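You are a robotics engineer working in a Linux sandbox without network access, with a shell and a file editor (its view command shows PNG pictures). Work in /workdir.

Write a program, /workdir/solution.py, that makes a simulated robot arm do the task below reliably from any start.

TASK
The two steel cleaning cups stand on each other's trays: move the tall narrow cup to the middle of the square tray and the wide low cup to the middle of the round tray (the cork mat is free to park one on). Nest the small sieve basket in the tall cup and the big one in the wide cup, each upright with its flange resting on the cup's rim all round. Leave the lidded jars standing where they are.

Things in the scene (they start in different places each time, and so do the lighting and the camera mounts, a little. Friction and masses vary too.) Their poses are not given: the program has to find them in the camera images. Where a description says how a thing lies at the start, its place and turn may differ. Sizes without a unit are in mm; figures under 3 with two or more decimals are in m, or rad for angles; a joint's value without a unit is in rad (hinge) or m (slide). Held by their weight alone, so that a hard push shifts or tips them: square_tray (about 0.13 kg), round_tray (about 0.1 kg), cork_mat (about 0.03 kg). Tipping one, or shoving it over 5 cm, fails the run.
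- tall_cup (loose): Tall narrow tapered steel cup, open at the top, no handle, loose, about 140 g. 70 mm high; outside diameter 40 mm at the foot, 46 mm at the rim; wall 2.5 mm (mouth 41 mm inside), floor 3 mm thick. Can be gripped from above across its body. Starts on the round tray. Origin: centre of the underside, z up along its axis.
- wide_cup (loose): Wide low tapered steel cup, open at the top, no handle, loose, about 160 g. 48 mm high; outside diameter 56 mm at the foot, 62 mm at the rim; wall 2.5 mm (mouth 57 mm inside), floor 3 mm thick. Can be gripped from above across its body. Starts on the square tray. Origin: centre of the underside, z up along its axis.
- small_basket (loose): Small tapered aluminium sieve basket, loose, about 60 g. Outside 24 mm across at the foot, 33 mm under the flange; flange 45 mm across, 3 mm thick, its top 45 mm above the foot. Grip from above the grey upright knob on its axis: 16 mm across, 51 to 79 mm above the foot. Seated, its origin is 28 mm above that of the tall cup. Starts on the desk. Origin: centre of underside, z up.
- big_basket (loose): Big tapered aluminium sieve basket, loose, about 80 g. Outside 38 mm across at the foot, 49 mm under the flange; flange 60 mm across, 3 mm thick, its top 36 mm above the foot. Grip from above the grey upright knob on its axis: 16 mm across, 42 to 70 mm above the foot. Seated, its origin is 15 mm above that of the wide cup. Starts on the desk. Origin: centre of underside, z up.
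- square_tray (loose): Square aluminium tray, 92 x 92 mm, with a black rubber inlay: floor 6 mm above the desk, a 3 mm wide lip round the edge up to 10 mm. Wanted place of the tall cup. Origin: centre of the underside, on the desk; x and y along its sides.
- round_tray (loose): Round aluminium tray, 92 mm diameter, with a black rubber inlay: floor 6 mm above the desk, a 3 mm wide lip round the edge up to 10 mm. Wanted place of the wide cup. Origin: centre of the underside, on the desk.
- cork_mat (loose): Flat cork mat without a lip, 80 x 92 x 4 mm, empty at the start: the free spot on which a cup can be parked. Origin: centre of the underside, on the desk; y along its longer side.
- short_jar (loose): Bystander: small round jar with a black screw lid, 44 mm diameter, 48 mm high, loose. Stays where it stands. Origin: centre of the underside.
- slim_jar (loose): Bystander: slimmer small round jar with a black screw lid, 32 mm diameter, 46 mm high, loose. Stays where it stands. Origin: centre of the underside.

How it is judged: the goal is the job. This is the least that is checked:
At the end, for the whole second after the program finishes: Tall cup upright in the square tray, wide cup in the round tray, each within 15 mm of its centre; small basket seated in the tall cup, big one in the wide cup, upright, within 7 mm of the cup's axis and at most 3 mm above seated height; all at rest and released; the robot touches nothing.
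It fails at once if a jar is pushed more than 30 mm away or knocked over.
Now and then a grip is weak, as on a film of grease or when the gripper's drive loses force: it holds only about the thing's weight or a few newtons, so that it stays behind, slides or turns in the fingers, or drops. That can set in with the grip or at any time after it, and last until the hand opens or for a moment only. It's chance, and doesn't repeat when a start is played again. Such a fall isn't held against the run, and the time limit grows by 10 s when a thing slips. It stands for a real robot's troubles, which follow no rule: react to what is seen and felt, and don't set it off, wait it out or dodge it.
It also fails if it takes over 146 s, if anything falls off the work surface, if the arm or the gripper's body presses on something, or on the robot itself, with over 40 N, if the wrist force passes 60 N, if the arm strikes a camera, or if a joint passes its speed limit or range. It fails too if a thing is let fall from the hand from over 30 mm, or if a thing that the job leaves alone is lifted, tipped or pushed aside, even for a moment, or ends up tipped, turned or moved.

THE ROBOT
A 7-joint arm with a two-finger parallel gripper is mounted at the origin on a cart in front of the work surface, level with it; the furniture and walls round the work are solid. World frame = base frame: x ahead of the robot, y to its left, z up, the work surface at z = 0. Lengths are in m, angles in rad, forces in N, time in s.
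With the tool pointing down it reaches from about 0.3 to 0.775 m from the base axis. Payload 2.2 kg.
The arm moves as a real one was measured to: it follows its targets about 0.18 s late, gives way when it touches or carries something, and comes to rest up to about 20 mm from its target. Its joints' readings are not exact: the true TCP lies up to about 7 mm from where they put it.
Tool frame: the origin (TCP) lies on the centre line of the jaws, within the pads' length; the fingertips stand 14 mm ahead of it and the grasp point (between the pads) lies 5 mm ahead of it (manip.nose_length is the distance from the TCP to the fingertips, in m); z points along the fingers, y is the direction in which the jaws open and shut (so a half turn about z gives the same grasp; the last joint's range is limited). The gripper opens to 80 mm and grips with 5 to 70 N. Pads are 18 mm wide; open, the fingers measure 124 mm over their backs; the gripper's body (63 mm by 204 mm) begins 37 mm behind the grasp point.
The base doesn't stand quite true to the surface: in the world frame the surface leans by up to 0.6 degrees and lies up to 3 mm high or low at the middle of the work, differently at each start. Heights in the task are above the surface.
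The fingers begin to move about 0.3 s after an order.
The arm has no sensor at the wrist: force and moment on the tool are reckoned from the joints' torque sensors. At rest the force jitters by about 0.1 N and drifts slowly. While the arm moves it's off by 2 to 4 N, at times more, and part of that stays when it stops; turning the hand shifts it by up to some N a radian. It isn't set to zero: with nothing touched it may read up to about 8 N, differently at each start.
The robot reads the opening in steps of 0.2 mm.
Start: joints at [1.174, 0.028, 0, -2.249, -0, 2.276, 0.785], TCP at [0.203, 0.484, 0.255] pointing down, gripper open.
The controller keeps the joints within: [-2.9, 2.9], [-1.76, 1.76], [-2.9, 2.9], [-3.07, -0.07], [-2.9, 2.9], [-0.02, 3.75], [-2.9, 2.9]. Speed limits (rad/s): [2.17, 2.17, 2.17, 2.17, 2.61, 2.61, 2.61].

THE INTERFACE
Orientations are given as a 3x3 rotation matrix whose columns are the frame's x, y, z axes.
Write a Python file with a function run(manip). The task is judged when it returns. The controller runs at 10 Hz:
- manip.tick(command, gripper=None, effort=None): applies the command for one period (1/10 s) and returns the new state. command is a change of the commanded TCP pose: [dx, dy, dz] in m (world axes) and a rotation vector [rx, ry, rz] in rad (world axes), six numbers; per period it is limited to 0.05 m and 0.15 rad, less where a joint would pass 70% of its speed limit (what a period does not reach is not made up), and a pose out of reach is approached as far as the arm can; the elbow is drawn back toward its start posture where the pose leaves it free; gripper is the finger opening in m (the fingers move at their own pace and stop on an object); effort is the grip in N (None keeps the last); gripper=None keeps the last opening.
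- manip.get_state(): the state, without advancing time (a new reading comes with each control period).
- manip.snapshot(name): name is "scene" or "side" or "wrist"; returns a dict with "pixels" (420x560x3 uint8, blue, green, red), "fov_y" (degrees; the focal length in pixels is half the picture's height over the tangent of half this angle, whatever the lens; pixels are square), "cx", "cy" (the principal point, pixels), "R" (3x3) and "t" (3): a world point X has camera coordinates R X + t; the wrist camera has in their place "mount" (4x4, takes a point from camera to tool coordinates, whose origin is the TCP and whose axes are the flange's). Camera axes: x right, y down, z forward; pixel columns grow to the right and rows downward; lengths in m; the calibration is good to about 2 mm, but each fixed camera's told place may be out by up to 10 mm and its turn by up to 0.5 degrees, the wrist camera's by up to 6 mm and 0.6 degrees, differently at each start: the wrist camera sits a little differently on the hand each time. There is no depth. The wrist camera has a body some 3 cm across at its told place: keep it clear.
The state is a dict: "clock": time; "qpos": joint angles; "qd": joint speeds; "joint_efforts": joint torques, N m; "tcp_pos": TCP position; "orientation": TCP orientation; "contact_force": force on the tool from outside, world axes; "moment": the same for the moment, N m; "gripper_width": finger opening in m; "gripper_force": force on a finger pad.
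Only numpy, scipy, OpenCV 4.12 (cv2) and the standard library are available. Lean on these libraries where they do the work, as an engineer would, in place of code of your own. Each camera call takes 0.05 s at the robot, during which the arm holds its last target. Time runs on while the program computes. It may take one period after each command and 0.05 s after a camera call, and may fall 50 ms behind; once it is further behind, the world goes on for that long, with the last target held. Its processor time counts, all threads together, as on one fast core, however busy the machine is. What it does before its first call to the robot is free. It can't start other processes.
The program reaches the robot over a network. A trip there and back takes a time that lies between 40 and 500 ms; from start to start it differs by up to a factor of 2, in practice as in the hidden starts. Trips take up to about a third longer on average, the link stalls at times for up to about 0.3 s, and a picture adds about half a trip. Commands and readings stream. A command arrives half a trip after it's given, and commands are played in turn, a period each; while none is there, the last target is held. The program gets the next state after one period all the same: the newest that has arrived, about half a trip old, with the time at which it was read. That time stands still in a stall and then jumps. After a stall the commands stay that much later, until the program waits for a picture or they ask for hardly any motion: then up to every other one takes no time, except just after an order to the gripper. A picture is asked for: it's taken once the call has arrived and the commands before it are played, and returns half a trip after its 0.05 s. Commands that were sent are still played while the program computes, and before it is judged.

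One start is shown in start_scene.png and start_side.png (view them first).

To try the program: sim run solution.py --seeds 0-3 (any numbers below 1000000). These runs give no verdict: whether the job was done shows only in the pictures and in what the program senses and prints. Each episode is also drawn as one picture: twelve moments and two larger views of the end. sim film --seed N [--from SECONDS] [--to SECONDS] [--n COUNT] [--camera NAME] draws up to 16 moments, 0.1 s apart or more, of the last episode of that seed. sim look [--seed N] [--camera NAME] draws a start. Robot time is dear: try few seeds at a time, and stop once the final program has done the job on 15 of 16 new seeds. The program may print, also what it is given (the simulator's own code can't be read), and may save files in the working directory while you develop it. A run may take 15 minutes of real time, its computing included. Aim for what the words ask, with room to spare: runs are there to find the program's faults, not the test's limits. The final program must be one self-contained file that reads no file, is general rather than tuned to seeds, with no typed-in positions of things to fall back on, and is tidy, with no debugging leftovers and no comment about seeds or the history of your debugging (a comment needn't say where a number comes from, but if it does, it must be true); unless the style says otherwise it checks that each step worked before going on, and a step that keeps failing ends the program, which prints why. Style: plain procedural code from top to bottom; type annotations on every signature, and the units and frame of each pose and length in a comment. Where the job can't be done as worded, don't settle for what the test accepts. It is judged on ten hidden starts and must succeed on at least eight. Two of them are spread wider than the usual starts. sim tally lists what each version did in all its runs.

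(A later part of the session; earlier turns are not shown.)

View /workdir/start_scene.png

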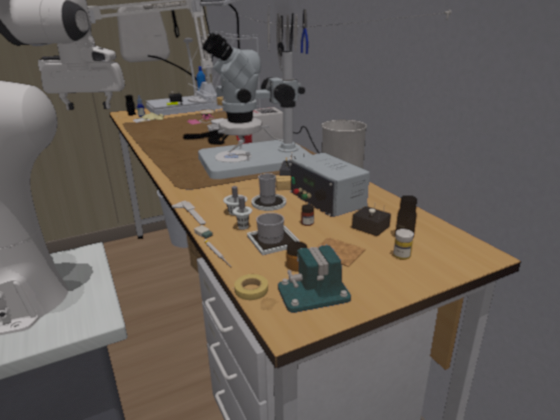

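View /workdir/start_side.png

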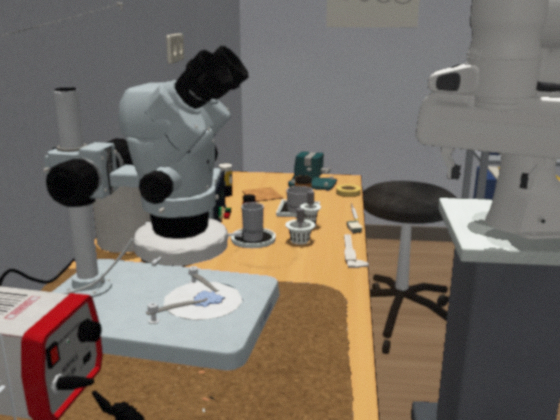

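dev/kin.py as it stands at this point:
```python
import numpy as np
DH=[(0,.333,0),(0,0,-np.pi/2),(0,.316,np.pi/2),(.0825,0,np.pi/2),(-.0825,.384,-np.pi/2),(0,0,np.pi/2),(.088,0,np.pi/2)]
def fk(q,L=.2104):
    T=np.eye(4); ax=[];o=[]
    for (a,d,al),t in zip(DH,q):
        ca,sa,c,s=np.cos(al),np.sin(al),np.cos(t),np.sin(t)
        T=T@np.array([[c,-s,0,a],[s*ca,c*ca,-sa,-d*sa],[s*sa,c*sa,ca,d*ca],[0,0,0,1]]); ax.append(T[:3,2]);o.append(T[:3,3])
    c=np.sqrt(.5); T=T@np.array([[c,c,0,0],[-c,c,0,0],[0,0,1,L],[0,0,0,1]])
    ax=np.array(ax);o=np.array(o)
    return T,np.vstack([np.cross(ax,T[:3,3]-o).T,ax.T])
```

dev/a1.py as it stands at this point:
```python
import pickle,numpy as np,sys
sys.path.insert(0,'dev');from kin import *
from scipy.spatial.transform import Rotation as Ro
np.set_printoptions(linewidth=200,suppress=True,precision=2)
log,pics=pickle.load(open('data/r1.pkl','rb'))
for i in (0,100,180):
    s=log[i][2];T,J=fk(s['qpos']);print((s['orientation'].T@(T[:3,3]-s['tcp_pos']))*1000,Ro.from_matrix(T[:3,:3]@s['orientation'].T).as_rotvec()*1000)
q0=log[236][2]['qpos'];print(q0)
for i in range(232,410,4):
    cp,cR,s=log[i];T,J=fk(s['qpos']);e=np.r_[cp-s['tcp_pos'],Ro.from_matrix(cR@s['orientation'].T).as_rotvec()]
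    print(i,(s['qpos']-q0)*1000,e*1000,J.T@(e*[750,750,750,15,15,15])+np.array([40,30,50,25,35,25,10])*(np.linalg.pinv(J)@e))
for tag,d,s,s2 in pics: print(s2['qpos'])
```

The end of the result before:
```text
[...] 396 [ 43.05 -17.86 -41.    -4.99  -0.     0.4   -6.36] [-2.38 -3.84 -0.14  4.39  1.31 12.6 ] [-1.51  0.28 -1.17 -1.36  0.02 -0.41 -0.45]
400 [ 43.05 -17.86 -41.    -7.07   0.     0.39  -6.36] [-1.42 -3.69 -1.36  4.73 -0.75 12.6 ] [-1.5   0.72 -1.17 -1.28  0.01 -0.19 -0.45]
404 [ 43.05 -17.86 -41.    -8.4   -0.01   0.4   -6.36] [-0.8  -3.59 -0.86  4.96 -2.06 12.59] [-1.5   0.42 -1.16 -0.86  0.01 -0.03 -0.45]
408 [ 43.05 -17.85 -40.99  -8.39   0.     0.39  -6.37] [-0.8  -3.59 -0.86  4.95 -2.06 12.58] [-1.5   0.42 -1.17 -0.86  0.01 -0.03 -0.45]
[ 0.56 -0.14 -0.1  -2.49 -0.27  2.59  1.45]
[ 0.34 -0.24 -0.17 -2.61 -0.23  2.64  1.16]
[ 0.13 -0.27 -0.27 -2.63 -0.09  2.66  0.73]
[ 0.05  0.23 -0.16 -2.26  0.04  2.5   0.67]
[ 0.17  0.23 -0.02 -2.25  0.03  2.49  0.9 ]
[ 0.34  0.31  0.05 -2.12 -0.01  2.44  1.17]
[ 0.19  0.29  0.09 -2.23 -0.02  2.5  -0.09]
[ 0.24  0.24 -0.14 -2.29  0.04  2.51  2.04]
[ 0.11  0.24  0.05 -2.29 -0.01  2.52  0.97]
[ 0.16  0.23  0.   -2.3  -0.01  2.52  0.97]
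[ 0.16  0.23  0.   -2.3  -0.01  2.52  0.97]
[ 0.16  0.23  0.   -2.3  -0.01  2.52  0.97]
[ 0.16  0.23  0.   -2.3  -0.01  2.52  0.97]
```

```bash
cd /workdir; sed -i 's/L=.2104/L=.2056/' dev/kin.py; cat > dev/a1.py <<'E'
import pickle,numpy as np,sys
sys.path.insert(0,'dev');from kin import *
from scipy.spatial.transform import Rotation as Ro
np.set_printoptions(linewidth=200,suppress=True,precision=1)
log,pics=pickle.load(open('data/r1.pkl','rb'))
qs=log[0][2]['qpos'].copy()
# emulate the IK
for gain in (0,.02,.05,.1):
  q=qs.copy();Q=[]
  for cp,cR,s in log:
    for it in range(4):
        T,J=fk(q);e=np.r_[cp-T[:3,3],Ro.from_matrix(cR@T[:3,:3].T).as_rotvec()];P=np.linalg.pinv(J)
        q=q+P@e+(gain*(np.eye(7)-P@J)@(qs-q) if it==0 else 0)
    Q.append(q)
  Q=np.array(Q);M=np.array([s['qpos'] for _,_,s in log])
  print(gain,np.median(np.abs(Q-M),0)*1000)
for i in list(range(20,232,3))+list(range(232,410,6)):
    cp,cR,s=log[i];j=i
    cp,cR,_=log[max(i-2,0)]
    T,J=fk(s['qpos']);e=np.r_[cp-s['tcp_pos'],Ro.from_matrix(cR@s['orientation'].T).as_rotvec()]
    print(i,np.linalg.pinv(J)@e*1000,(log[i+1][2]['qpos']-log[i-1][2]['qpos'])*5000)
E
python3 dev/a1.py
```

```text
0 [674.   53.6 668.7  11.3 307.   19.6 225.3]
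0.02 [470.9  22.3 470.6  15.7 200.1   6.7 155.2]
0.05 [468.8  21.9 467.   15.7 199.1   5.4 154.4]
0.1 [468.4  21.6 466.6  15.7 198.5   5.5 153.1]
20 [-28.6   0.    0.2 -11.2 -33.6  30.2  64. ] [-332.9   16.6    6.    -8.6 -215.1  139.   453.8]
23 [-26.   33.8   3.2  23.5 -31.9  22.1  76.8] [-332.4  129.5   12.1   28.6 -226.6  173.   517.5]
26 [ -9.5  24.6   5.7  25.4 -20.9   9.2  48.7] [-139.   105.8   47.3   81.   -49.8   30.4  186.6]
29 [ -5.4  13.3   3.3  15.5 -15.9   8.   26.2] [-48.1   1.6  63.6   3.6   0.    0.   21. ]
32 [ -4.9  13.5   2.2  15.2 -12.3   8.5  22.4] [-90.    0.   87.6   0.    0.    0.   -0. ]
35 [-5.6  7.3 -2.   7.7 -7.8 11.4 10.3] [-82.1  -0.    1.6  -0.6  -0.    0.2  -1.4]
38 [-12.8 -50.8 -27.3 -51.3   8.9  26.3 -57.6] [-232.6  -96.7 -196.2 -159.2    0.    94.4 -399.3]
41 [  0.4 -52.  -25.9 -47.3  24.4  21.2 -57.9] [-227.5 -206.2 -212.4 -197.9   40.8   53.7 -463.9]
44 [  8.9 -27.4 -13.1 -24.5  21.1  16.1 -34.3] [-29.6 -36.6   6.5 -40.3  41.9  14.1 -61.5]
47 [  5.7 -25.5 -13.3 -21.5  16.   14.5 -32.3] [-68.4  -0.   76.9  -3.1  43.7   3.1 -28.8]
50 [  6.  -24.1 -13.  -21.1  16.2  14.9 -31.7] [-91.1  -0.   91.4  -3.8  47.6   4.2 -39.1]
53 [  0.3 -33.2 -25.6 -28.4  18.3  16.7 -49.2] [-176.3  -17.7  -61.9  -33.    79.7   22.5 -313.1]
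56 [ -1.2 -38.6 -36.8 -31.5  22.6  16.9 -66. ] [-239.3  -56.2 -338.9  -31.7  129.1   15.9 -670.9]
59 [  5.6 -25.1 -27.4 -18.1  22.9  13.  -53.7] [-154.8   -5.8 -147.3   -0.   120.4    8.5 -394.8]
62 [  7.1 -22.  -11.2 -15.8  14.   11.5 -28.5] [-31.9  -0.   46.7  -0.   55.6   0.3 -36.8]
65 [  5.1 -19.9 -12.1 -16.1  11.8  12.2 -28.5] [-85.9  -0.   90.    0.   55.3   0.  -41.4]
68 [  5.5 -17.6 -11.9 -16.2  12.2  12.8 -28.2] [-20.2   5.2  27.7  -0.6  41.7   0.  -25.9]
71 [ 17.5  97.4 -13.8  73.3  32.6 -21.1 -37. ] [   0.   546.5   52.1  327.8  229.  -144.1 -128.9]
74 [ -2.7 114.1   3.8 105.   45.  -48.  -47. ] [ -37.9  893.5  105.3  724.   146.7 -328.2  -40.3]
77 [-14.7   8.7   7.1  34.3  28.7 -42.  -40.3] [-74.8 212.7  76.1 184.7   2.6 -54.9  -0.1]
80 [-11.5  -1.4   6.1  18.7  21.3 -32.8 -34.9] [-62.9  -0.   58.4  14.6   0.  -10.   -0. ]
83 [ -9.2  -2.2   3.6  17.9  12.9 -32.4 -28.9] [-70.7   0.   72.5   0.6  -0.    0.    0. ]
86 [  5.6  -6.9   4.9  11.8   4.1 -30.4   9.2] [ 16.9   0.  161.    0.   -0.   -0.   83.1]
89 [ 23.2 -11.6   3.4   6.4 -17.2 -27.7  51.6] [232.2   0.  162.8   0.   -1.9   0.  378. ]
92 [ 24.4  -0.6   1.8  21.3 -22.2 -33.   56.4] [173.2   0.  118.9  21.8 -40.2  -6.1 318. ]
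95 [  3.5   1.6  -8.9  19.9 -17.9 -31.9  23. ] [ 3.2  0.   5.9  3.1 -2.  -2.7 12. ]
98 [  3.6   1.6  -8.8  19.8 -17.9 -31.8  23. ] [ 0. -0. -0.  0.  0. -0.  0.]
101 [  3.5   1.6  -8.7  19.8 -17.6 -31.8  22.6] [ 0.  -0.   8.9  3.9 -8.5 -4.2 25.1]
104 [ 21.9  16.2   1.7  33.6 -21.1 -31.5  49. ] [187.3  26.5 114.9  86.4 -44.8 -50.  338.8]
107 [ 19.3  32.1  -1.5  49.9 -19.7 -34.4  44.7] [303.9 155.5 109.8 234.3 -55.1 -79.5 436.5]
110 [  7.1  21.2  -8.3  39.1 -15.4 -33.2  24.9] [ 82.1  88.9   8.8 115.4  -7.  -33.5  92.8]
113 [  4.8  11.9  -9.   27.8 -14.5 -29.9  20.8] [-0.   1.9 -1.8  5.  -0.  -3.4 -0. ]
116 [  5.3  11.9  -8.4  27.4 -14.3 -29.6  20.6] [-0.  -0.  -8.   0.  -0.  -0.1  0. ]
119 [  4.5  11.5  -6.9  26.5 -14.3 -29.1  13.4] [-0.   0.  -0.   0.  -3.3 -0.  -0.2]
122 [ -8.6   6.   -0.5  13.4 -12.1 -21.7 -42.9] [  -6.8    3.4   -5.9   -0.    -4.9    0.  -362.5]
125 [-13.6  -5.1   2.8  -8.3 -11.   -7.1 -65.6] [ -71.8    0.2    0.3  -34.3   -9.2   -0.  -669.3]
128 [-12.7 -17.    5.7 -23.7 -12.4  11.3 -73. ] [-121.2   -0.    51.1  -57.8  -13.6    7.6 -803.1]
131 [-12.3 -28.6   5.2 -34.8 -15.9  17.6 -73.3] [-124.4   -4.9   53.4  -78.6  -11.1   64.2 -832.4]
134 [-10.4 -32.3   3.9 -37.  -18.5  17.6 -66.2] [-103.7  -32.6   38.4  -87.1   -5.7   50.8 -751.6]
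137 [ -7.4 -30.2   1.7 -34.5 -19.6  18.  -52.6] [ -60.2  -25.1   13.9  -64.9   -0.4   36.9 -545. ]
140 [ -4.  -28.6  -0.9 -31.2 -18.5  17.1 -32.8] [ -13.   -11.1   -0.   -27.6    0.    15.3 -218.9]
143 [ -1.4 -27.1  -3.5 -28.5 -17.   16.2 -15.2] [  0.   -2.6  -0.   -2.2  -0.    0.2 -21. ]
146 [ -1.1 -26.9  -3.9 -28.4 -16.8  16.3 -12.7] [-0.  -0.  -0.1 -0.2  0.   0.  -4.9]
149 [ -0.  -26.9  -3.3 -28.3 -16.3  16.2 -10.8] [ 5.4 -0.2 -9.4 -0.3 -0.   0.3 -1. ]
152 [  2.8 -27.8  -6.5 -29.4 -11.7  16.7  14.3] [ 28.7  -3.7 -52.4  -5.7  -0.    3.7  14.5]
155 [  7.  -28.4  -7.  -29.9  -1.4  16.4  43. ] [ 44.2  -9.  -69.5 -13.4   0.1   7.1 284.9]
158 [  5.9 -28.6  -7.4 -30.    5.1  15.7  50. ] [ 50.2 -13.5 -84.1 -20.   27.5   9.6 423.4]
161 [  6.2 -28.6  -8.1 -29.9   7.7  14.9  56.3] [ 48.6 -15.4 -92.8 -23.7  31.1  10.6 533. ]
164 [  6.  -28.5  -8.4 -29.5  10.5  14.1  60.2] [ 45.4 -16.  -96.1 -25.6  29.8  10.4 619.4]
167 [  5.5 -28.3  -8.3 -29.1  13.4  13.5  62.1] [ 40.7 -16.1 -98.8 -26.7  28.3   9.4 707.3]
170 [  4.7 -28.1  -7.8 -28.8  16.4  13.4  62. ] [ 30.7 -14.1 -89.4 -24.   23.7   6.8 714.1]
173 [  3.8 -28.   -7.1 -28.5  19.2  13.7  60.2] [ 20.7 -12.2 -80.5 -21.4  19.9   4.2 722.5]
176 [  2.8 -27.9  -6.2 -28.4  21.6  14.6  56.9] [  9.4  -9.8 -65.7 -17.3  15.4   1.8 675.6]
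179 [  1.8 -28.   -5.1 -28.5  23.5  15.9  52.2] [  0.8  -8.2 -55.4 -14.6  12.2   0.  660.8]
182 [  0.3 -28.1  -4.  -28.6  25.1  17.2  45.4] [  0.   -6.1 -45.3 -11.5   8.7   0.  592.9]
185 [ -2.  -28.2  -3.  -28.7  26.6  18.2  36.2] [ -0.   -4.4 -33.8  -8.7   4.6  -0.  499.2]
188 [ -5.1 -28.3  -2.1 -28.7  28.1  19.   24.6] [ -8.   -3.2 -13.9  -6.1   0.4   0.  378.6]
191 [ -6.2 -28.4  -0.5 -28.7  27.2  19.6  14.1] [-27.5  -2.4  -0.   -3.3  -0.    0.  217.3]
194 [ -5.2 -28.3   2.8 -28.5  25.4  19.9   4. ] [-32.3  -1.6  19.9  -1.1  -0.   -0.   54.5]
197 [ -4.4 -28.3   2.4 -28.5  20.5  20.1   1.2] [-52.   -1.6  53.    0.   -0.    0.    9.5]
200 [ -3.3 -28.2   1.1 -28.6  15.6  20.3   3. ] [-77.1  -2.6  76.   -0.    0.    0.    6.1]
203 [ -2.9 -28.1   0.2 -28.6  10.1  20.5  -0.2] [-34.   -1.1  46.4  -0.   -0.   -0.    0. ]
206 [ -9.8 -27.9   3.5 -28.    1.9  20.6 -46.8] [ -62.3   -2.1   88.    -0.   -20.7    0.7 -306.8]
209 [ -21.1  -27.2   20.1  -26.6   -7.6   20.3 -155.8] [ -89.    -2.   112.    -0.   -30.8    5.9 -554.6]
212 [ -23.2  -25.7   24.2  -24.4  -10.6   17.9 -181. ] [ -61.4   -0.5   85.7   -0.   -26.9    4.8 -512. ]
215 [ -25.3  -24.1   27.8  -21.7  -15.1   14.9 -205.7] [ -72.3    0.   104.3    0.   -30.5    6.2 -674.1]
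218 [ -23.   -22.2   24.6  -18.9  -16.    11.9 -186.7] [ -62.8   -0.    96.2    0.   -28.1    4.9 -694.2]
221 [ -18.7  -20.5   18.6  -16.6  -15.3    9.7 -149.5] [ -42.4    0.    70.3   -0.   -20.     3.  -579.8]
224 [-13.1 -19.7  10.4 -15.5 -12.8   8.7 -98.4] [ -15.1   -0.    33.1    0.    -9.1    1.6 -365.2]
227 [ -6.8 -19.7   1.1 -15.5  -8.9   8.6 -39.1] [ -0.1  -0.    0.8  -0.   -0.1   0.1 -19.4]
230 [ -4.8 -19.8  -1.  -15.6  -7.9   8.6 -23.4] [ 0. -0.  0. -0. -0.  0. -7.]
232 [ -4.6 -19.8  -1.2 -15.6  -7.8   8.6 -22. ] [-0.   0.   0.   0.  -0.   0.2 -5.6]
238 [ -4.9 -12.9  -1.8  -5.   -8.    4.2 -21.7] [ 0.  -0.  -0.  -0.  -0.   1.3 -2. ]
244 [ -4.   -6.1  -1.3   5.6  -7.7  -0.3 -20.3] [-0.   0.  -4.5  1.  -0.   0.6 -4.3]
250 [ -3.8   0.8  -0.7  12.2  -6.5  -4.  -20.3] [ 7.9  0.  -8.8  7.5  0.   0.  -1.8]
256 [ -4.3   7.7  -0.4  19.5  -5.3  -7.6 -21.2] [ 5.  -0.  -6.3  7.  -0.  -0.  -1.9]
262 [ -4.5   7.7   0.2  17.2  -3.6  -7.6 -21.6] [ 7.4 -0.  -6.9  0.   0.   0.1 -0.3]
268 [ -4.5   0.8   0.6   6.6  -2.7  -3.9 -21.4] [ 7.9 -0.  -6.  -0.  -0.   0.  -0. ]
274 [ -5.   -6.1   0.8  -4.   -1.2  -0.1 -21.5] [ 5.8 -0.1 -3.7  0.   0.  -0.   0. ]
280 [ -5.  -13.    1.  -13.9  -0.4   3.6 -21.2] [ 3.8 -0.  -2.5 -6.3 -0.   0.   0. ]
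286 [ -5.1 -19.9   1.1 -19.9   0.2   7.3 -20.7] [  5.1  -0.   -3.2 -11.6  -0.   -0.   -0. ]
292 [ -4.  -19.5   1.8 -19.    0.4   7.1 -19. ] [ 5.4 -0.  -0.6  0.   0.   0.   0. ]
298 [ -3.  -18.4   1.3 -17.4   0.6   6.6 -13.5] [ 8.1 -0.  -0.   0.  -0.  -0.   0. ]
304 [ -2.  -17.3   0.8 -15.6   0.8   5.9  -8.1] [ 9.4 -0.  -0.   0.  -0.  -0.  -0. ]
310 [ -1.  -16.2   0.3 -13.8   1.    5.3  -2.6] [ 8.3  0.  -0.1 -0.  -0.   0.   0. ]
316 [ -1.1 -15.4  -0.6 -12.6   1.4   4.9   0.8] [ 2.9 -0.  -0.   0.   0.  -0.  -0. ]
322 [ -1.8 -15.8  -0.6 -13.2   1.9   5.1  -1.4] [ 0.   0.  -7.2  0.  -0.   0.   0. ]
328 [ -3.6 -17.    0.1 -15.    3.3   5.8  -8. ] [ 0.  -0.  -7.1  0.   0.   0.   0. ]
334 [ -5.6 -18.1   0.6 -16.8   4.7   6.4 -14.5] [-0.   0.  -6.8  0.   0.  -0.   0. ]
340 [ -7.5 -19.3   1.1 -18.6   6.    7.  -21.1] [ 0.   0.  -6.6 -0.   0.  -0.   0. ]
346 [ -8.7 -20.    1.5 -19.7   6.9   7.5 -25.5] [-0.   0.  -0.1 -0.  -0.   0.   0. ]
352 [ -8.7 -24.3   1.6 -19.4   7.    2.9 -25.5] [-0.  -0.1  0.  -0.  -0.   0.  -0.1]
358 [ -8.7 -26.7   1.6 -18.8   7.3  -4.1 -25.7] [-0.  -9.2 -0.  -0.  -0.  -0.  -0. ]
364 [ -8.7 -27.9   1.5 -18.1   7.6 -11.2 -25.9] [ 0.  -8.7  0.   0.   0.  -0.   0. ]
370 [ -8.6 -29.1   1.5 -17.4   7.8 -18.3 -26.2] [ 0.  -8.3  0.   0.   0.  -0.  -0. ]
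376 [ -8.6 -27.7   1.5 -17.1   8.  -20.1 -26.3] [ 0.1  0.  -0.   0.   0.  -0.2 -0. ]
382 [ -8.5 -23.5   1.5 -16.    7.8 -15.4 -26.2] [ 0.   0.  -0.  -5.6  0.  -0.  -0. ]
388 [ -8.5 -17.1   1.4 -13.4   7.7  -8.4 -26. ] [ 0.  -0.   0.  -5.4 -0.  -0.   0. ]
394 [ -8.5 -10.8   1.3 -10.8   7.5  -1.4 -25.9] [ 0.  -0.  -0.  -5.3 -0.  -0.   0. ]
400 [ -8.5  -4.3   1.2  -8.3   7.3   5.6 -25.7] [-0.  -0.  -0.  -5.1  0.  -0.   0. ]
406 [ -8.4  -2.2   1.2  -7.2   7.2   7.9 -25.7] [-0.  -0.1  0.  -0.   0.  -0.  -0. ]
```

```bash
cd /workdir; cat > dev/a2.py <<'E'
import pickle,numpy as np,sys
sys.path.insert(0,'dev');from kin import *
from scipy.spatial.transform import Rotation as Ro
from scipy.optimize import least_squares
np.set_printoptions(linewidth=200,suppress=True,precision=2)
log,pics=pickle.load(open('data/r1.pkl','rb'))
t=np.array([s['clock'] for _,_,s in log]);Q=np.array([s['qpos'] for _,_,s in log])
Kq=np.array([40,30,50,25,35,25,10.]);Kx=np.array([750,750,750,15,15,15.])
for lag in (1,2,3):
  rows=[]
  for i in range(4,len(log)-50):
    if not(.17<t[i+1]-t[i-1]<.23): continue
    s=log[i][2];cp,cR,_=log[i-lag];T,J=fk(s['qpos']);e=np.r_[cp-s['tcp_pos'],Ro.from_matrix(cR@s['orientation'].T).as_rotvec()]
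    v=(Q[i+1]-Q[i-1])/.2;a=(Q[i+1]+Q[i-1]-2*Q[i])/.01
    if np.abs(v).max()>.25 or np.abs(a).max()>.4: continue
    rows.append((J,e,v,np.linalg.pinv(J)@e))
  for j in range(7):
    A=[];b=[]
    for J,e,v,eq in rows:
        if abs(v[j])>.003: A.append([1,np.sign(v[j]),v[j],(J.T@(np.r_[1,1,1,.05,.05,.05]*(J@v)))[j]]);b.append((J.T@(Kx*e)+Kq*eq)[j])
    A=np.array(A);b=np.array(b);x=np.linalg.lstsq(A,b,rcond=None)[0];print(lag,j,len(b),x,np.std(A@x-b).round(2))
E
python3 dev/a2.py
```

```text
1 0 75 [ -0.67  -0.09  -0.53 174.66] 0.33
1 1 23 [ -1.37   0.84 -10.28 256.5 ] 0.15
1 2 80 [ -0.71   0.18  -0.1  120.32] 0.47
1 3 48 [  0.9    1.81 -56.23 322.72] 0.28
1 4 7 [  0.03   0.97 -12.13 335.83] 0.01
1 5 7 [   0.16    0.37  -30.34 -348.42] 0.02
1 6 28 [-0.06  0.45 -0.55 27.5 ] 0.05
2 0 75 [-0.76  0.08 -6.3  60.73] 0.28
2 1 23 [ -1.36   1.07 -26.88 166.35] 0.15
2 2 80 [ -0.76   0.2    1.67 -11.07] 0.39
2 3 48 [  0.91   1.73 -42.48 262.32] 0.24
2 4 7 [  0.17   0.82 -12.13 335.83] 0.01
2 5 7 [   0.16    0.37  -30.34 -348.42] 0.02
2 6 28 [-0.06  0.45 -0.54 27.41] 0.05
3 0 75 [-0.79  0.05 -6.41 34.9 ] 0.25
3 1 23 [ -1.34   1.02 -25.93 113.33] 0.12
3 2 80 [ -0.74   0.16   2.18 -41.  ] 0.39
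3 3 48 [  0.93   1.69 -28.28 189.51] 0.24
3 4 7 [  0.22   0.77 -12.13 335.83] 0.01
3 5 7 [   0.16    0.37  -30.34 -348.42] 0.02
3 6 28 [-0.05  0.45 -0.55  8.26] 0.05
```

```bash
cd /workdir; cat > dev/p2.py <<'E'
import numpy as np, pickle, time, os
from scipy.spatial.transform import Rotation as Ro
def ori(yaw,tilt=0):
    return (Ro.from_euler('z',yaw)*Ro.from_euler('x',np.pi)*Ro.from_euler('y',tilt)).as_matrix()
def run(manip):
    k=len(os.listdir("data"))
    s=manip.get_state(); cp=s['tcp_pos'].copy(); cR=s['orientation'].copy(); log=[]; pics=[]
    def tick(d,g=None,e=None):
        nonlocal cp,cR,s
        s=manip.tick(d,g,e); cp=cp+d[:3]; cR=Ro.from_rotvec(d[3:]).as_matrix()@cR
        log.append((cp.copy(),cR.copy(),s))
    def hold(n,g=None):
        for _ in range(n): tick(np.zeros(6),g)
    def go(p,R,v=.3,w=1.):
        dp=np.array(p)-cp; dr=Ro.from_matrix(R@cR.T).as_rotvec()
        n=int(np.ceil(max(np.linalg.norm(dp)/v,np.linalg.norm(dr)/w,.2)*15))
        u=np.linspace(0,1,n+1); u=np.diff(3*u*u-2*u**3)
        for k in u: tick(np.r_[dp,dr]*k)
    def snap(tag):
        t0=s['clock']; d=manip.snapshot('wrist'); s2=manip.get_state(); pics.append((tag,d,s,s2))
        print(tag,round(t0,2),round(s2['clock'],2),np.round((s2['tcp_pos']-cp)*1000,1),np.round(np.degrees(Ro.from_matrix(s2['orientation']@cR.T).as_rotvec()),2),np.round(s2['contact_force'],1))
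    snap('start')
    go([.36,.3,.28],ori(.5,.2))
    for p,R in [([.46,.23,.27],ori(0,.33)),([.46,.08,.27],ori(0,.33)),([.46,-.07,.27],ori(0,.33))]:
        go(p,R); hold(6); snap('v')
    if k<5:
      for p,yaw in [([.45,-.05,.14],.8),([.6,.15,.14],-.8)] if k%2 else [([.6,-.05,.14],0),([.45,.22,.14],-.5)]:
        go(p,ori(yaw)); hold(8); snap('c')
        for i in range(150):
            t=i/10; w=np.array([.9,.7,.55,.8,.62,1.])
            tick(np.array([.016,.012,.016,.04,.04,.05])*w*np.cos(w*t)*.1)
        hold(6); snap('c')
    pickle.dump((log,pics),open(f'data/r{k}.pkl','wb'))
E
for s in 1 2 3 4 5 6 7 8; do sim run dev/p2.py --seeds $s | grep -v -e drawn -e '1 run'; done; ls data
```

```text
seed 1: ran (44.03 s)
  peaks (forces smoothed over 0.04 s; joint_speed as a share of its limit): {'wrist_N': 1.55, 'joint_speed': 0.51}
  printed:
    start 0.0 0.15 [-0.  0. -0.] [-0.  0.  0.] [-0.1 -3.9 -1.2]
    v 2.84 3.06 [-6.3 -1.6 -1.8] [-0.23  0.75  0.8 ] [-5.1 -2.3 -2.5]
    v 4.47 4.67 [ 3.8  2.2 -3.1] [-0.79  0.65 -0.84] [-5.4 -3.1 -3.4]
    v 6.08 6.27 [ 2.8  1.2 -2.2] [-0.37  0.81 -0.75] [-6.1 -3.1 -1.5]
    c 8.07 8.28 [-1.9  2.4 -5.1] [-0.07 -0.76 -0.16] [-2.8 -3.4  0.1]
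    c 23.88 24.08 [-5.2  4.2 -0.5] [-0.52 -0.44 -0.63] [-2.8 -1.9 -0.6]
    c 26.59 26.8 [ 4.   1.5 -5.6] [-0.7   0.84  1.03] [-4.2 -3.8 -1.5]
    c 42.39 42.68 [-7.1  2.3 -2.2] [-0.45  0.49 -1.03] [-5.2 -1.5 -0.4]
seed 2: ran (44.97 s)
  peaks (forces smoothed over 0.04 s; joint_speed as a share of its limit): {'wrist_N': 1.55, 'joint_speed': 0.45}
  printed:
    start 0.0 0.13 [-0. -0. -0.] [-0.  0. -0.] [-0.3 -0.5 -4.3]
    v 2.83 3.02 [-6.3 -1.6 -1.8] [-0.23  0.74  0.8 ] [-0.7 -2.1 -5.2]
    v 4.42 4.61 [ 3.9  2.2 -3.1] [-0.79  0.65 -0.84] [ 1.1 -1.7 -2.3]
    v 6.01 6.2 [ 2.8  1.2 -2.2] [-0.36  0.81 -0.75] [-1.2 -1.4 -3.4]
    c 8.3 8.49 [-3.8  3.2 -1.3] [ 0.02 -0.7  -0.98] [-0.1 -1.7 -4.7]
    c 24.09 24.24 [-5.6  5.1  0.7] [-0.24 -0.18 -0.65] [-1.2 -1.3 -2.2]
    c 27.58 27.82 [-4.5 -1.  -1.3] [-0.49 -0.69  1.27] [-3.  -2.2 -4.3]
    c 43.42 43.62 [-7.4  2.4 -0.5] [-0.55  0.13 -0.86] [-2.6 -2.  -4.1]
seed 3: ran (44.16 s)
  peaks (forces smoothed over 0.04 s; joint_speed as a share of its limit): {'wrist_N': 1.57, 'joint_speed': 0.5}
  printed:
    start 0.0 0.15 [-0. -0. -0.] [-0. -0.  0.] [1.6 0.8 1.7]
    v 2.84 3.07 [-6.2 -1.6 -1.8] [-0.23  0.74  0.8 ] [ 1.5 -1.7  0.2]
    v 4.47 4.68 [ 3.8  2.2 -3.1] [-0.79  0.65 -0.84] [-0.  -1.5  1.7]
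    v 6.08 6.29 [ 2.8  1.2 -2.1] [-0.36  0.81 -0.75] [ 3.  -0.3  1.3]
    c 8.09 8.37 [-2.   2.3 -5. ] [-0.06 -0.75 -0.17] [ 2.  -1.6  0.1]
    c 23.96 24.23 [-5.2  4.2 -0.5] [-0.52 -0.44 -0.63] [2.  0.1 0.4]
    c 26.73 26.95 [ 4.   1.5 -5.6] [-0.69  0.85  1.05] [ 1.7 -1.2 -0.4]
    c 42.53 42.81 [-7.1  2.3 -2.2] [-0.45  0.49 -1.03] [ 1.1 -1.7 -0.7]
seed 4: ran (7.76 s)
  peaks (forces smoothed over 0.04 s; joint_speed as a share of its limit): {'wrist_N': 1.56, 'joint_speed': 0.32}
  printed:
    start 0.0 0.13 [-0. -0. -0.] [-0. -0.  0.] [-5.1 -1.1 -1.1]
    v 2.84 3.05 [-6.2 -1.6 -1.8] [-0.24  0.74  0.8 ] [-5.2  3.1 -1.5]
    v 4.45 4.82 [ 3.9  2.1 -3. ] [-0.79  0.65 -0.84] [-3.5  1.7 -1.4]
    v 6.21 6.42 [ 2.8  1.2 -2.1] [-0.36  0.81 -0.75] [-3.9  1.2 -1.4]
seed 5: ran (7.77 s)
  peaks (forces smoothed over 0.04 s; joint_speed as a share of its limit): {'wrist_N': 1.5, 'joint_speed': 0.32}
  printed:
    start 0.0 0.12 [0. 0. 0.] [ 0. -0. -0.] [-0.1 -2.9 -0.9]
    v 2.85 3.2 [-6.3 -1.6 -1.8] [-0.23  0.74  0.8 ] [ 1.6 -5.1 -0.9]
    v 4.6 4.82 [ 3.9  2.2 -3.1] [-0.79  0.65 -0.84] [ 2.5 -4.9  0.6]
    v 6.22 6.42 [ 2.8  1.2 -2.2] [-0.36  0.81 -0.75] [ 1.6 -3.7 -0.4]
seed 6: ran (7.6 s)
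  peaks (forces smoothed over 0.04 s; joint_speed as a share of its limit): {'wrist_N': 2.1, 'joint_speed': 0.32}
  printed:
    start 0.0 0.12 [-0. -0. -0.] [-0.  0.  0.] [-0.6  4.2  0.3]
    v 2.82 3.11 [-6.3 -1.6 -1.8] [-0.23  0.74  0.81] [1.7 1.2 1.7]
    v 4.51 4.71 [ 4.   2.2 -3.2] [-0.79  0.66 -0.84] [0.8 0.1 0.9]
    v 6.11 6.27 [ 2.8  1.2 -2.2] [-0.37  0.81 -0.75] [0.6 2.8 1.4]
seed 7: ran (7.54 s)
  peaks (forces smoothed over 0.04 s; joint_speed as a share of its limit): {'wrist_N': 1.56, 'joint_speed': 0.31}
  printed:
    start 0.0 0.13 [0. 0. 0.] [-0. -0. -0.] [ 0.9 -2.8  0. ]
    v 2.83 3.04 [-6.3 -1.5 -1.8] [-0.23  0.75  0.81] [ 0.6 -3.1  1.3]
    v 4.45 4.62 [ 3.8  2.3 -3.1] [-0.79  0.65 -0.84] [ 0.5 -4.8  0.9]
    v 6.03 6.21 [ 2.8  1.2 -2.2] [-0.37  0.81 -0.75] [ 0.6 -4.6  0.9]
seed 8: ran (7.6 s)
  peaks (forces smoothed over 0.04 s; joint_speed as a share of its limit): {'wrist_N': 1.5, 'joint_speed': 0.3}
  printed:
    start 0.0 0.13 [-0. -0. -0.] [-0.  0.  0.] [-0.3 -1.3  3.1]
    v 2.83 3.16 [-6.1 -1.8 -1.8] [-0.25  0.73  0.77] [-1.9  3.   2.3]
    v 4.56 4.7 [ 3.9  2.3 -3.1] [-0.79  0.65 -0.84] [-1.7  5.   1.7]
    v 6.11 6.27 [ 2.7  1.2 -2.3] [-0.36  0.81 -0.75] [-1.9  2.   1.3]
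dyn
r1.pkl
r2.pkl
r3.pkl
r4.pkl
r5.pkl
r6.pkl
r7.pkl
r8.pkl
r9.pkl
```

```bash
cd /workdir; cat > dev/a2.py <<'E'
import pickle,numpy as np,sys
sys.path.insert(0,'dev');from kin import *
from scipy.spatial.transform import Rotation as Ro
from scipy.optimize import least_squares
np.set_printoptions(linewidth=200,suppress=True,precision=2)
for lag in (1,2,3):
  rows=[]
  for k in (1,2,3):
    log,pics=pickle.load(open(f'data/r{k}.pkl','rb'))
    t=np.array([s['clock'] for _,_,s in log]);Q=np.array([s['qpos'] for _,_,s in log])
    for i in range(70,len(log)-5):
        if not(.17<t[i+1]-t[i-1]<.23): continue
        s=log[i][2];cp,cR,_=log[i-lag];T,J=fk(s['qpos']);e=np.r_[cp-s['tcp_pos'],Ro.from_matrix(cR@s['orientation'].T).as_rotvec()]
        v=(Q[i+1]-Q[i-1])/.2;a=(Q[i+1]+Q[i-1]-2*Q[i])/.01
        if np.abs(v).max()>.15 or np.abs(a).max()>.3: continue
        rows.append((J,e,v,np.linalg.pinv(J)@e))
  def res(p,show=False):
    Kx=np.r_[750,750,750,p[7],p[7],p[7]];Kq=p[:7];out=[]
    for j in range(7):
        A=[];b=[]
        for J,e,v,eq in rows:
            if abs(v[j])>.004: A.append([1,np.sign(v[j]),(J.T@(Kx*(J@v))+Kq*v)[j]]);b.append((J.T@(Kx*e)+Kq*eq)[j])
        A=np.array(A);b=np.array(b);x=np.linalg.lstsq(A,b,rcond=None)[0];out.append(A@x-b)
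        if show: print(lag,j,len(b),(A[:,1]>0).sum(),x,np.std(A@x-b).round(2))
    return np.concatenate(out)
  res(np.array([40,30,50,25,35,25,10,15.]),True)
E
python3 dev/a2.py
cat > dev/v2.py <<'E'
import pickle,cv2,numpy as np
R=[]
for k in range(2,10):
    log,pics=pickle.load(open(f'data/r{k}.pkl','rb'))
    R.append(np.hstack([p[1]['pixels'] for p in pics[1:4]]));print(np.round(pics[0][1]['mount'][:3,3]*1000,1),pics[0][1]['fov_y'],pics[0][1]['cx'],pics[0][1]['cy'],np.round(pics[0][1]['mount'][:3,2],3))
cv2.imwrite('m.png',np.vstack(R[:4]));cv2.imwrite('m2.png',np.vstack(R[4:]))
E
python3 dev/v2.py
```

View /workdir/m.png

View /workdir/m2.png

```text
1 0 378 147 [-0.66  0.16  0.31] 0.58
1 1 339 139 [-1.5   1.28  0.27] 0.56
1 2 458 239 [-0.82  0.21  0.37] 0.99
1 3 412 233 [0.85 1.76 0.24] 0.53
1 4 364 139 [0.09 0.78 0.32] 0.33
1 5 378 135 [0.08 0.46 0.45] 0.42
1 6 350 176 [-0.06  0.48  0.28] 0.1
2 0 378 147 [-0.69  0.23  0.22] 0.56
2 1 339 139 [-1.47  1.29  0.18] 0.52
2 2 458 239 [-0.79  0.23  0.28] 0.93
2 3 412 233 [0.85 1.81 0.14] 0.47
2 4 364 139 [0.08 0.78 0.23] 0.33
2 5 378 135 [0.06 0.42 0.35] 0.42
2 6 350 176 [-0.06  0.5   0.17] 0.09
3 0 378 147 [-0.72  0.29  0.13] 0.55
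3 1 339 139 [-1.44  1.29  0.09] 0.5
3 2 458 239 [-0.76  0.24  0.18] 0.88
3 3 412 233 [0.85 1.83 0.04] 0.45
3 4 364 139 [0.08 0.77 0.13] 0.33
3 5 378 135 [0.04 0.39 0.25] 0.43
3 6 350 176 [-0.06  0.5   0.07] 0.09
[ 82.5   4.1 -78.7] 50.539831663583016 274.573502251778 215.4001138107913 [-0.375 -0.     0.927]
[ 82.5   4.1 -78.7] 50.539831663583016 274.573502251778 215.4001138107913 [-0.375 -0.     0.927]
[ 82.5   4.1 -78.7] 50.539831663583016 274.573502251778 215.4001138107913 [-0.375 -0.     0.927]
[ 82.5   4.1 -78.7] 50.539831663583016 274.573502251778 215.4001138107913 [-0.375 -0.     0.927]
[ 82.5   4.1 -78.7] 50.539831663583016 274.573502251778 215.4001138107913 [-0.375 -0.     0.927]
[ 82.5   4.1 -78.7] 50.539831663583016 274.573502251778 215.4001138107913 [-0.375 -0.     0.927]
[ 82.5   4.1 -78.7] 50.539831663583016 274.573502251778 215.4001138107913 [-0.375 -0.     0.927]
[ 82.5   4.1 -78.7] 50.539831663583016 274.573502251778 215.4001138107913 [-0.375 -0.     0.927]
```

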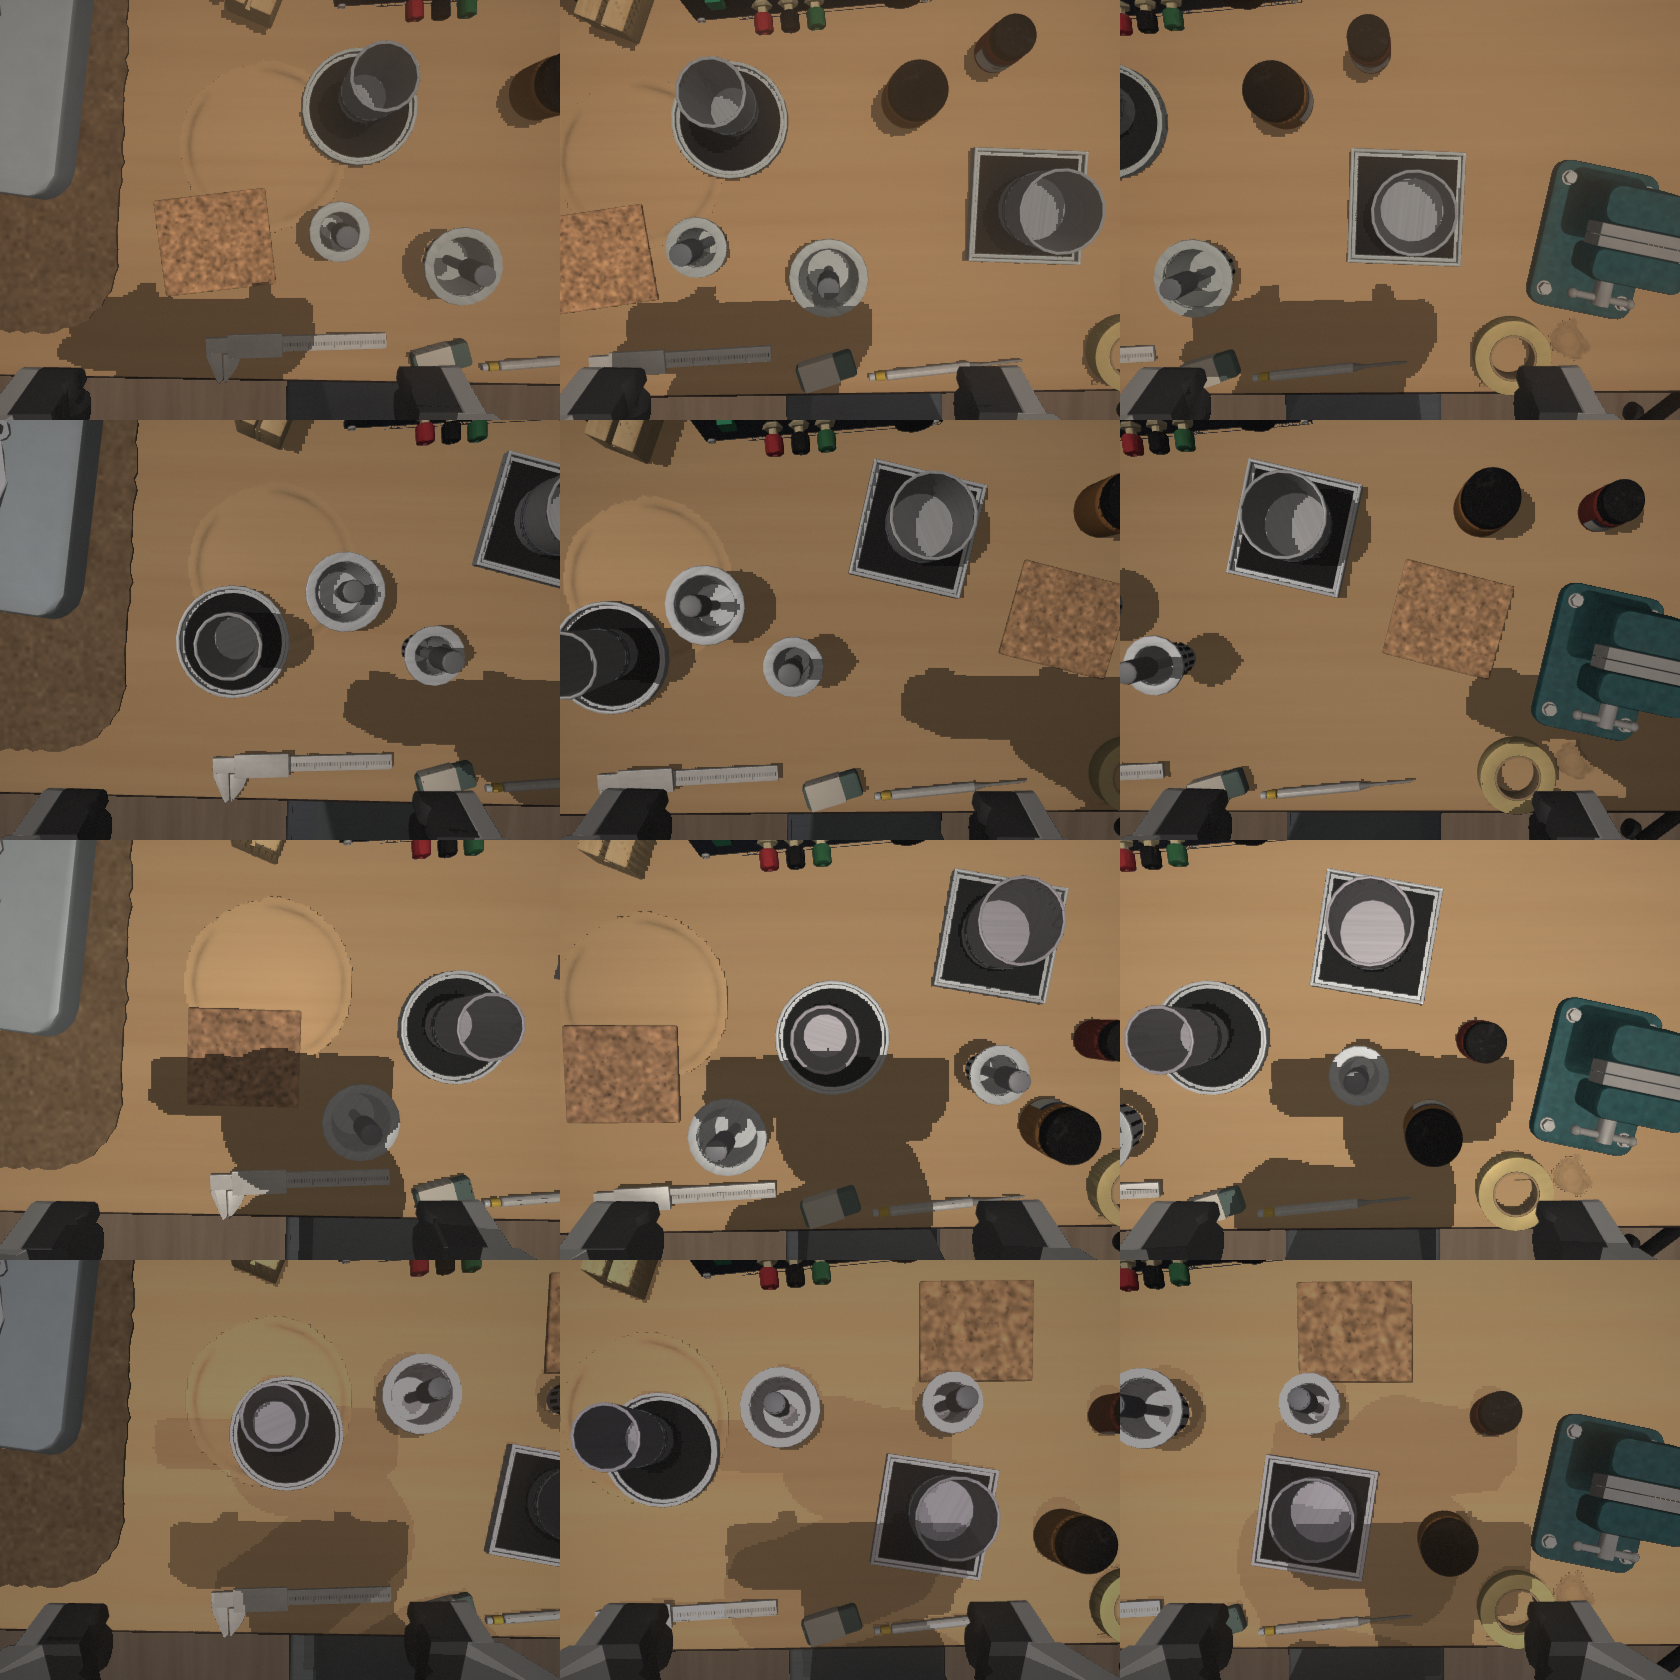

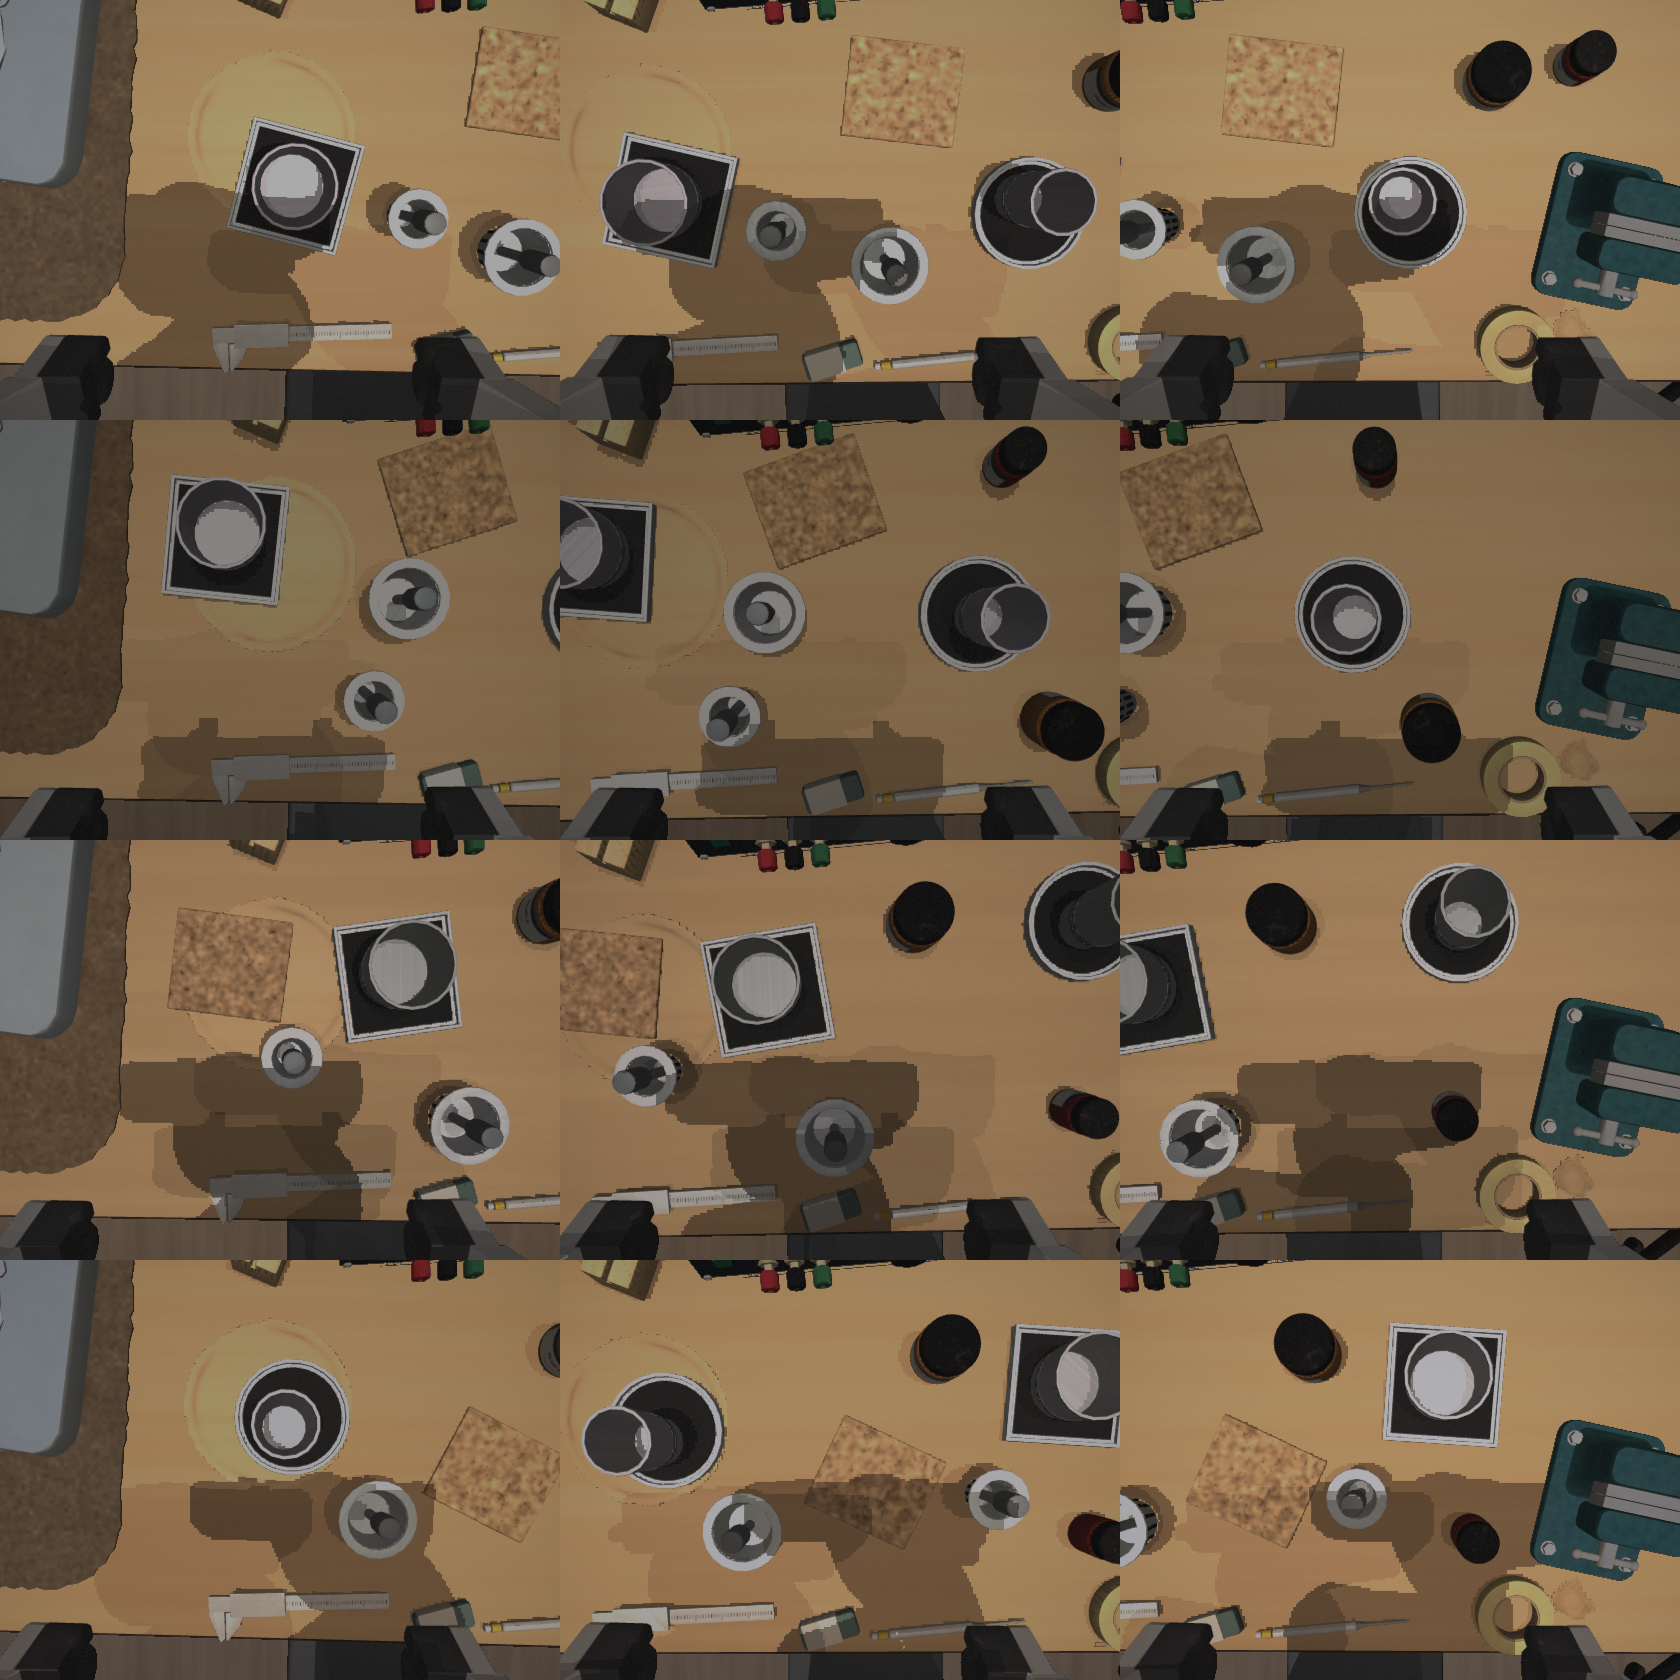

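```bash
cd /workdir; cat > dev/a3.py <<'E'
import pickle,numpy as np,sys
sys.path.insert(0,'dev');from kin import *
from scipy.spatial.transform import Rotation as Ro
from scipy.optimize import least_squares
np.set_printoptions(linewidth=200,suppress=True,precision=2)
logs=[pickle.load(open(f'data/r{k}.pkl','rb'))[0] for k in (1,2,3)]
def emu(log,gain,w):
    qs=log[0][2]['qpos'].copy();q=qs.copy();Q=[]
    for cp,cR,s in log:
        for it in range(3):
            T,J=fk(q);e=np.r_[cp-T[:3,3],Ro.from_matrix(cR@T[:3,:3].T).as_rotvec()];P=np.linalg.pinv(J)
            q=q+P@e+(gain*(np.eye(7)-P@J)@(w*(qs-q)) if it==0 else 0)
        Q.append(q)
    return np.array(Q)
for w in ([0,0,1,0,0,0,0],[0,1,1,1,1,1,0],[0,1,1,1,0,0,0],[0,1,1,1,1,1,1]):
  for g in (.02,.04,.06,.1,.2):
    log=logs[1];Q=emu(log,g,np.array(w));M=np.array([s['qpos'] for _,_,s in log])
    print(w,g,np.mean(np.abs(Q[:-3]-M[3:]),0)*1000)
E
python3 dev/a3.py
```

```text
[0, 0, 1, 0, 0, 0, 0] 0.02 [141.93  23.78 148.67  21.46  91.2   22.56  67.92]
[0, 0, 1, 0, 0, 0, 0] 0.04 [57.36 20.94 60.84 21.08 40.22 20.25 34.86]
[0, 0, 1, 0, 0, 0, 0] 0.06 [26.27 19.87 27.91 20.97 20.84 19.75 23.74]
[0, 0, 1, 0, 0, 0, 0] 0.1 [17.39 19.09 15.65 20.92 17.18 19.57 21.91]
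[0, 0, 1, 0, 0, 0, 0] 0.2 [39.81 18.79 38.64 20.96 28.04 19.74 26.32]
[0, 1, 1, 1, 1, 1, 0] 0.02 [88.36 22.14 92.35 21.24 59.04 20.89 46.8 ]
[0, 1, 1, 1, 1, 1, 0] 0.04 [27.5  20.05 28.7  20.99 22.45 19.77 25.03]
[0, 1, 1, 1, 1, 1, 0] 0.06 [ 8.51 19.24  8.26 20.94 15.87 19.58 23.27]
[0, 1, 1, 1, 1, 1, 0] 0.1 [25.97 18.88 25.77 20.95 24.11 19.64 25.81]
[0, 1, 1, 1, 1, 1, 0] 0.2 [42.74 18.67 43.4  21.   31.82 19.87 30.33]
[0, 1, 1, 1, 0, 0, 0] 0.02 [121.77  23.25 127.5   21.38  79.87  21.9   60.54]
[0, 1, 1, 1, 0, 0, 0] 0.04 [47.53 20.76 50.29 21.04 33.78 20.05 31.27]
[0, 1, 1, 1, 0, 0, 0] 0.06 [21.52 19.76 22.32 20.94 17.67 19.64 22.71]
[0, 1, 1, 1, 0, 0, 0] 0.1 [19.99 19.08 18.3  20.91 18.56 19.54 22.09]
[0, 1, 1, 1, 0, 0, 0] 0.2 [40.59 18.79 39.43 20.96 28.69 19.74 26.67]
[0, 1, 1, 1, 1, 1, 1] 0.02 [ 96.38  21.38 100.73  21.2   54.13  20.74  43.36]
[0, 1, 1, 1, 1, 1, 1] 0.04 [67.49 19.46 67.51 21.06 32.48 20.11 33.13]
[0, 1, 1, 1, 1, 1, 1] 0.06 [85.46 18.83 83.29 21.07 41.01 20.13 35.91]
[0, 1, 1, 1, 1, 1, 1] 0.1 [113.04  18.55 111.7   21.13  53.17  20.35  42.62]
[0, 1, 1, 1, 1, 1, 1] 0.2 [134.25  18.41 133.58  21.19  62.68  20.64  48.25]
```

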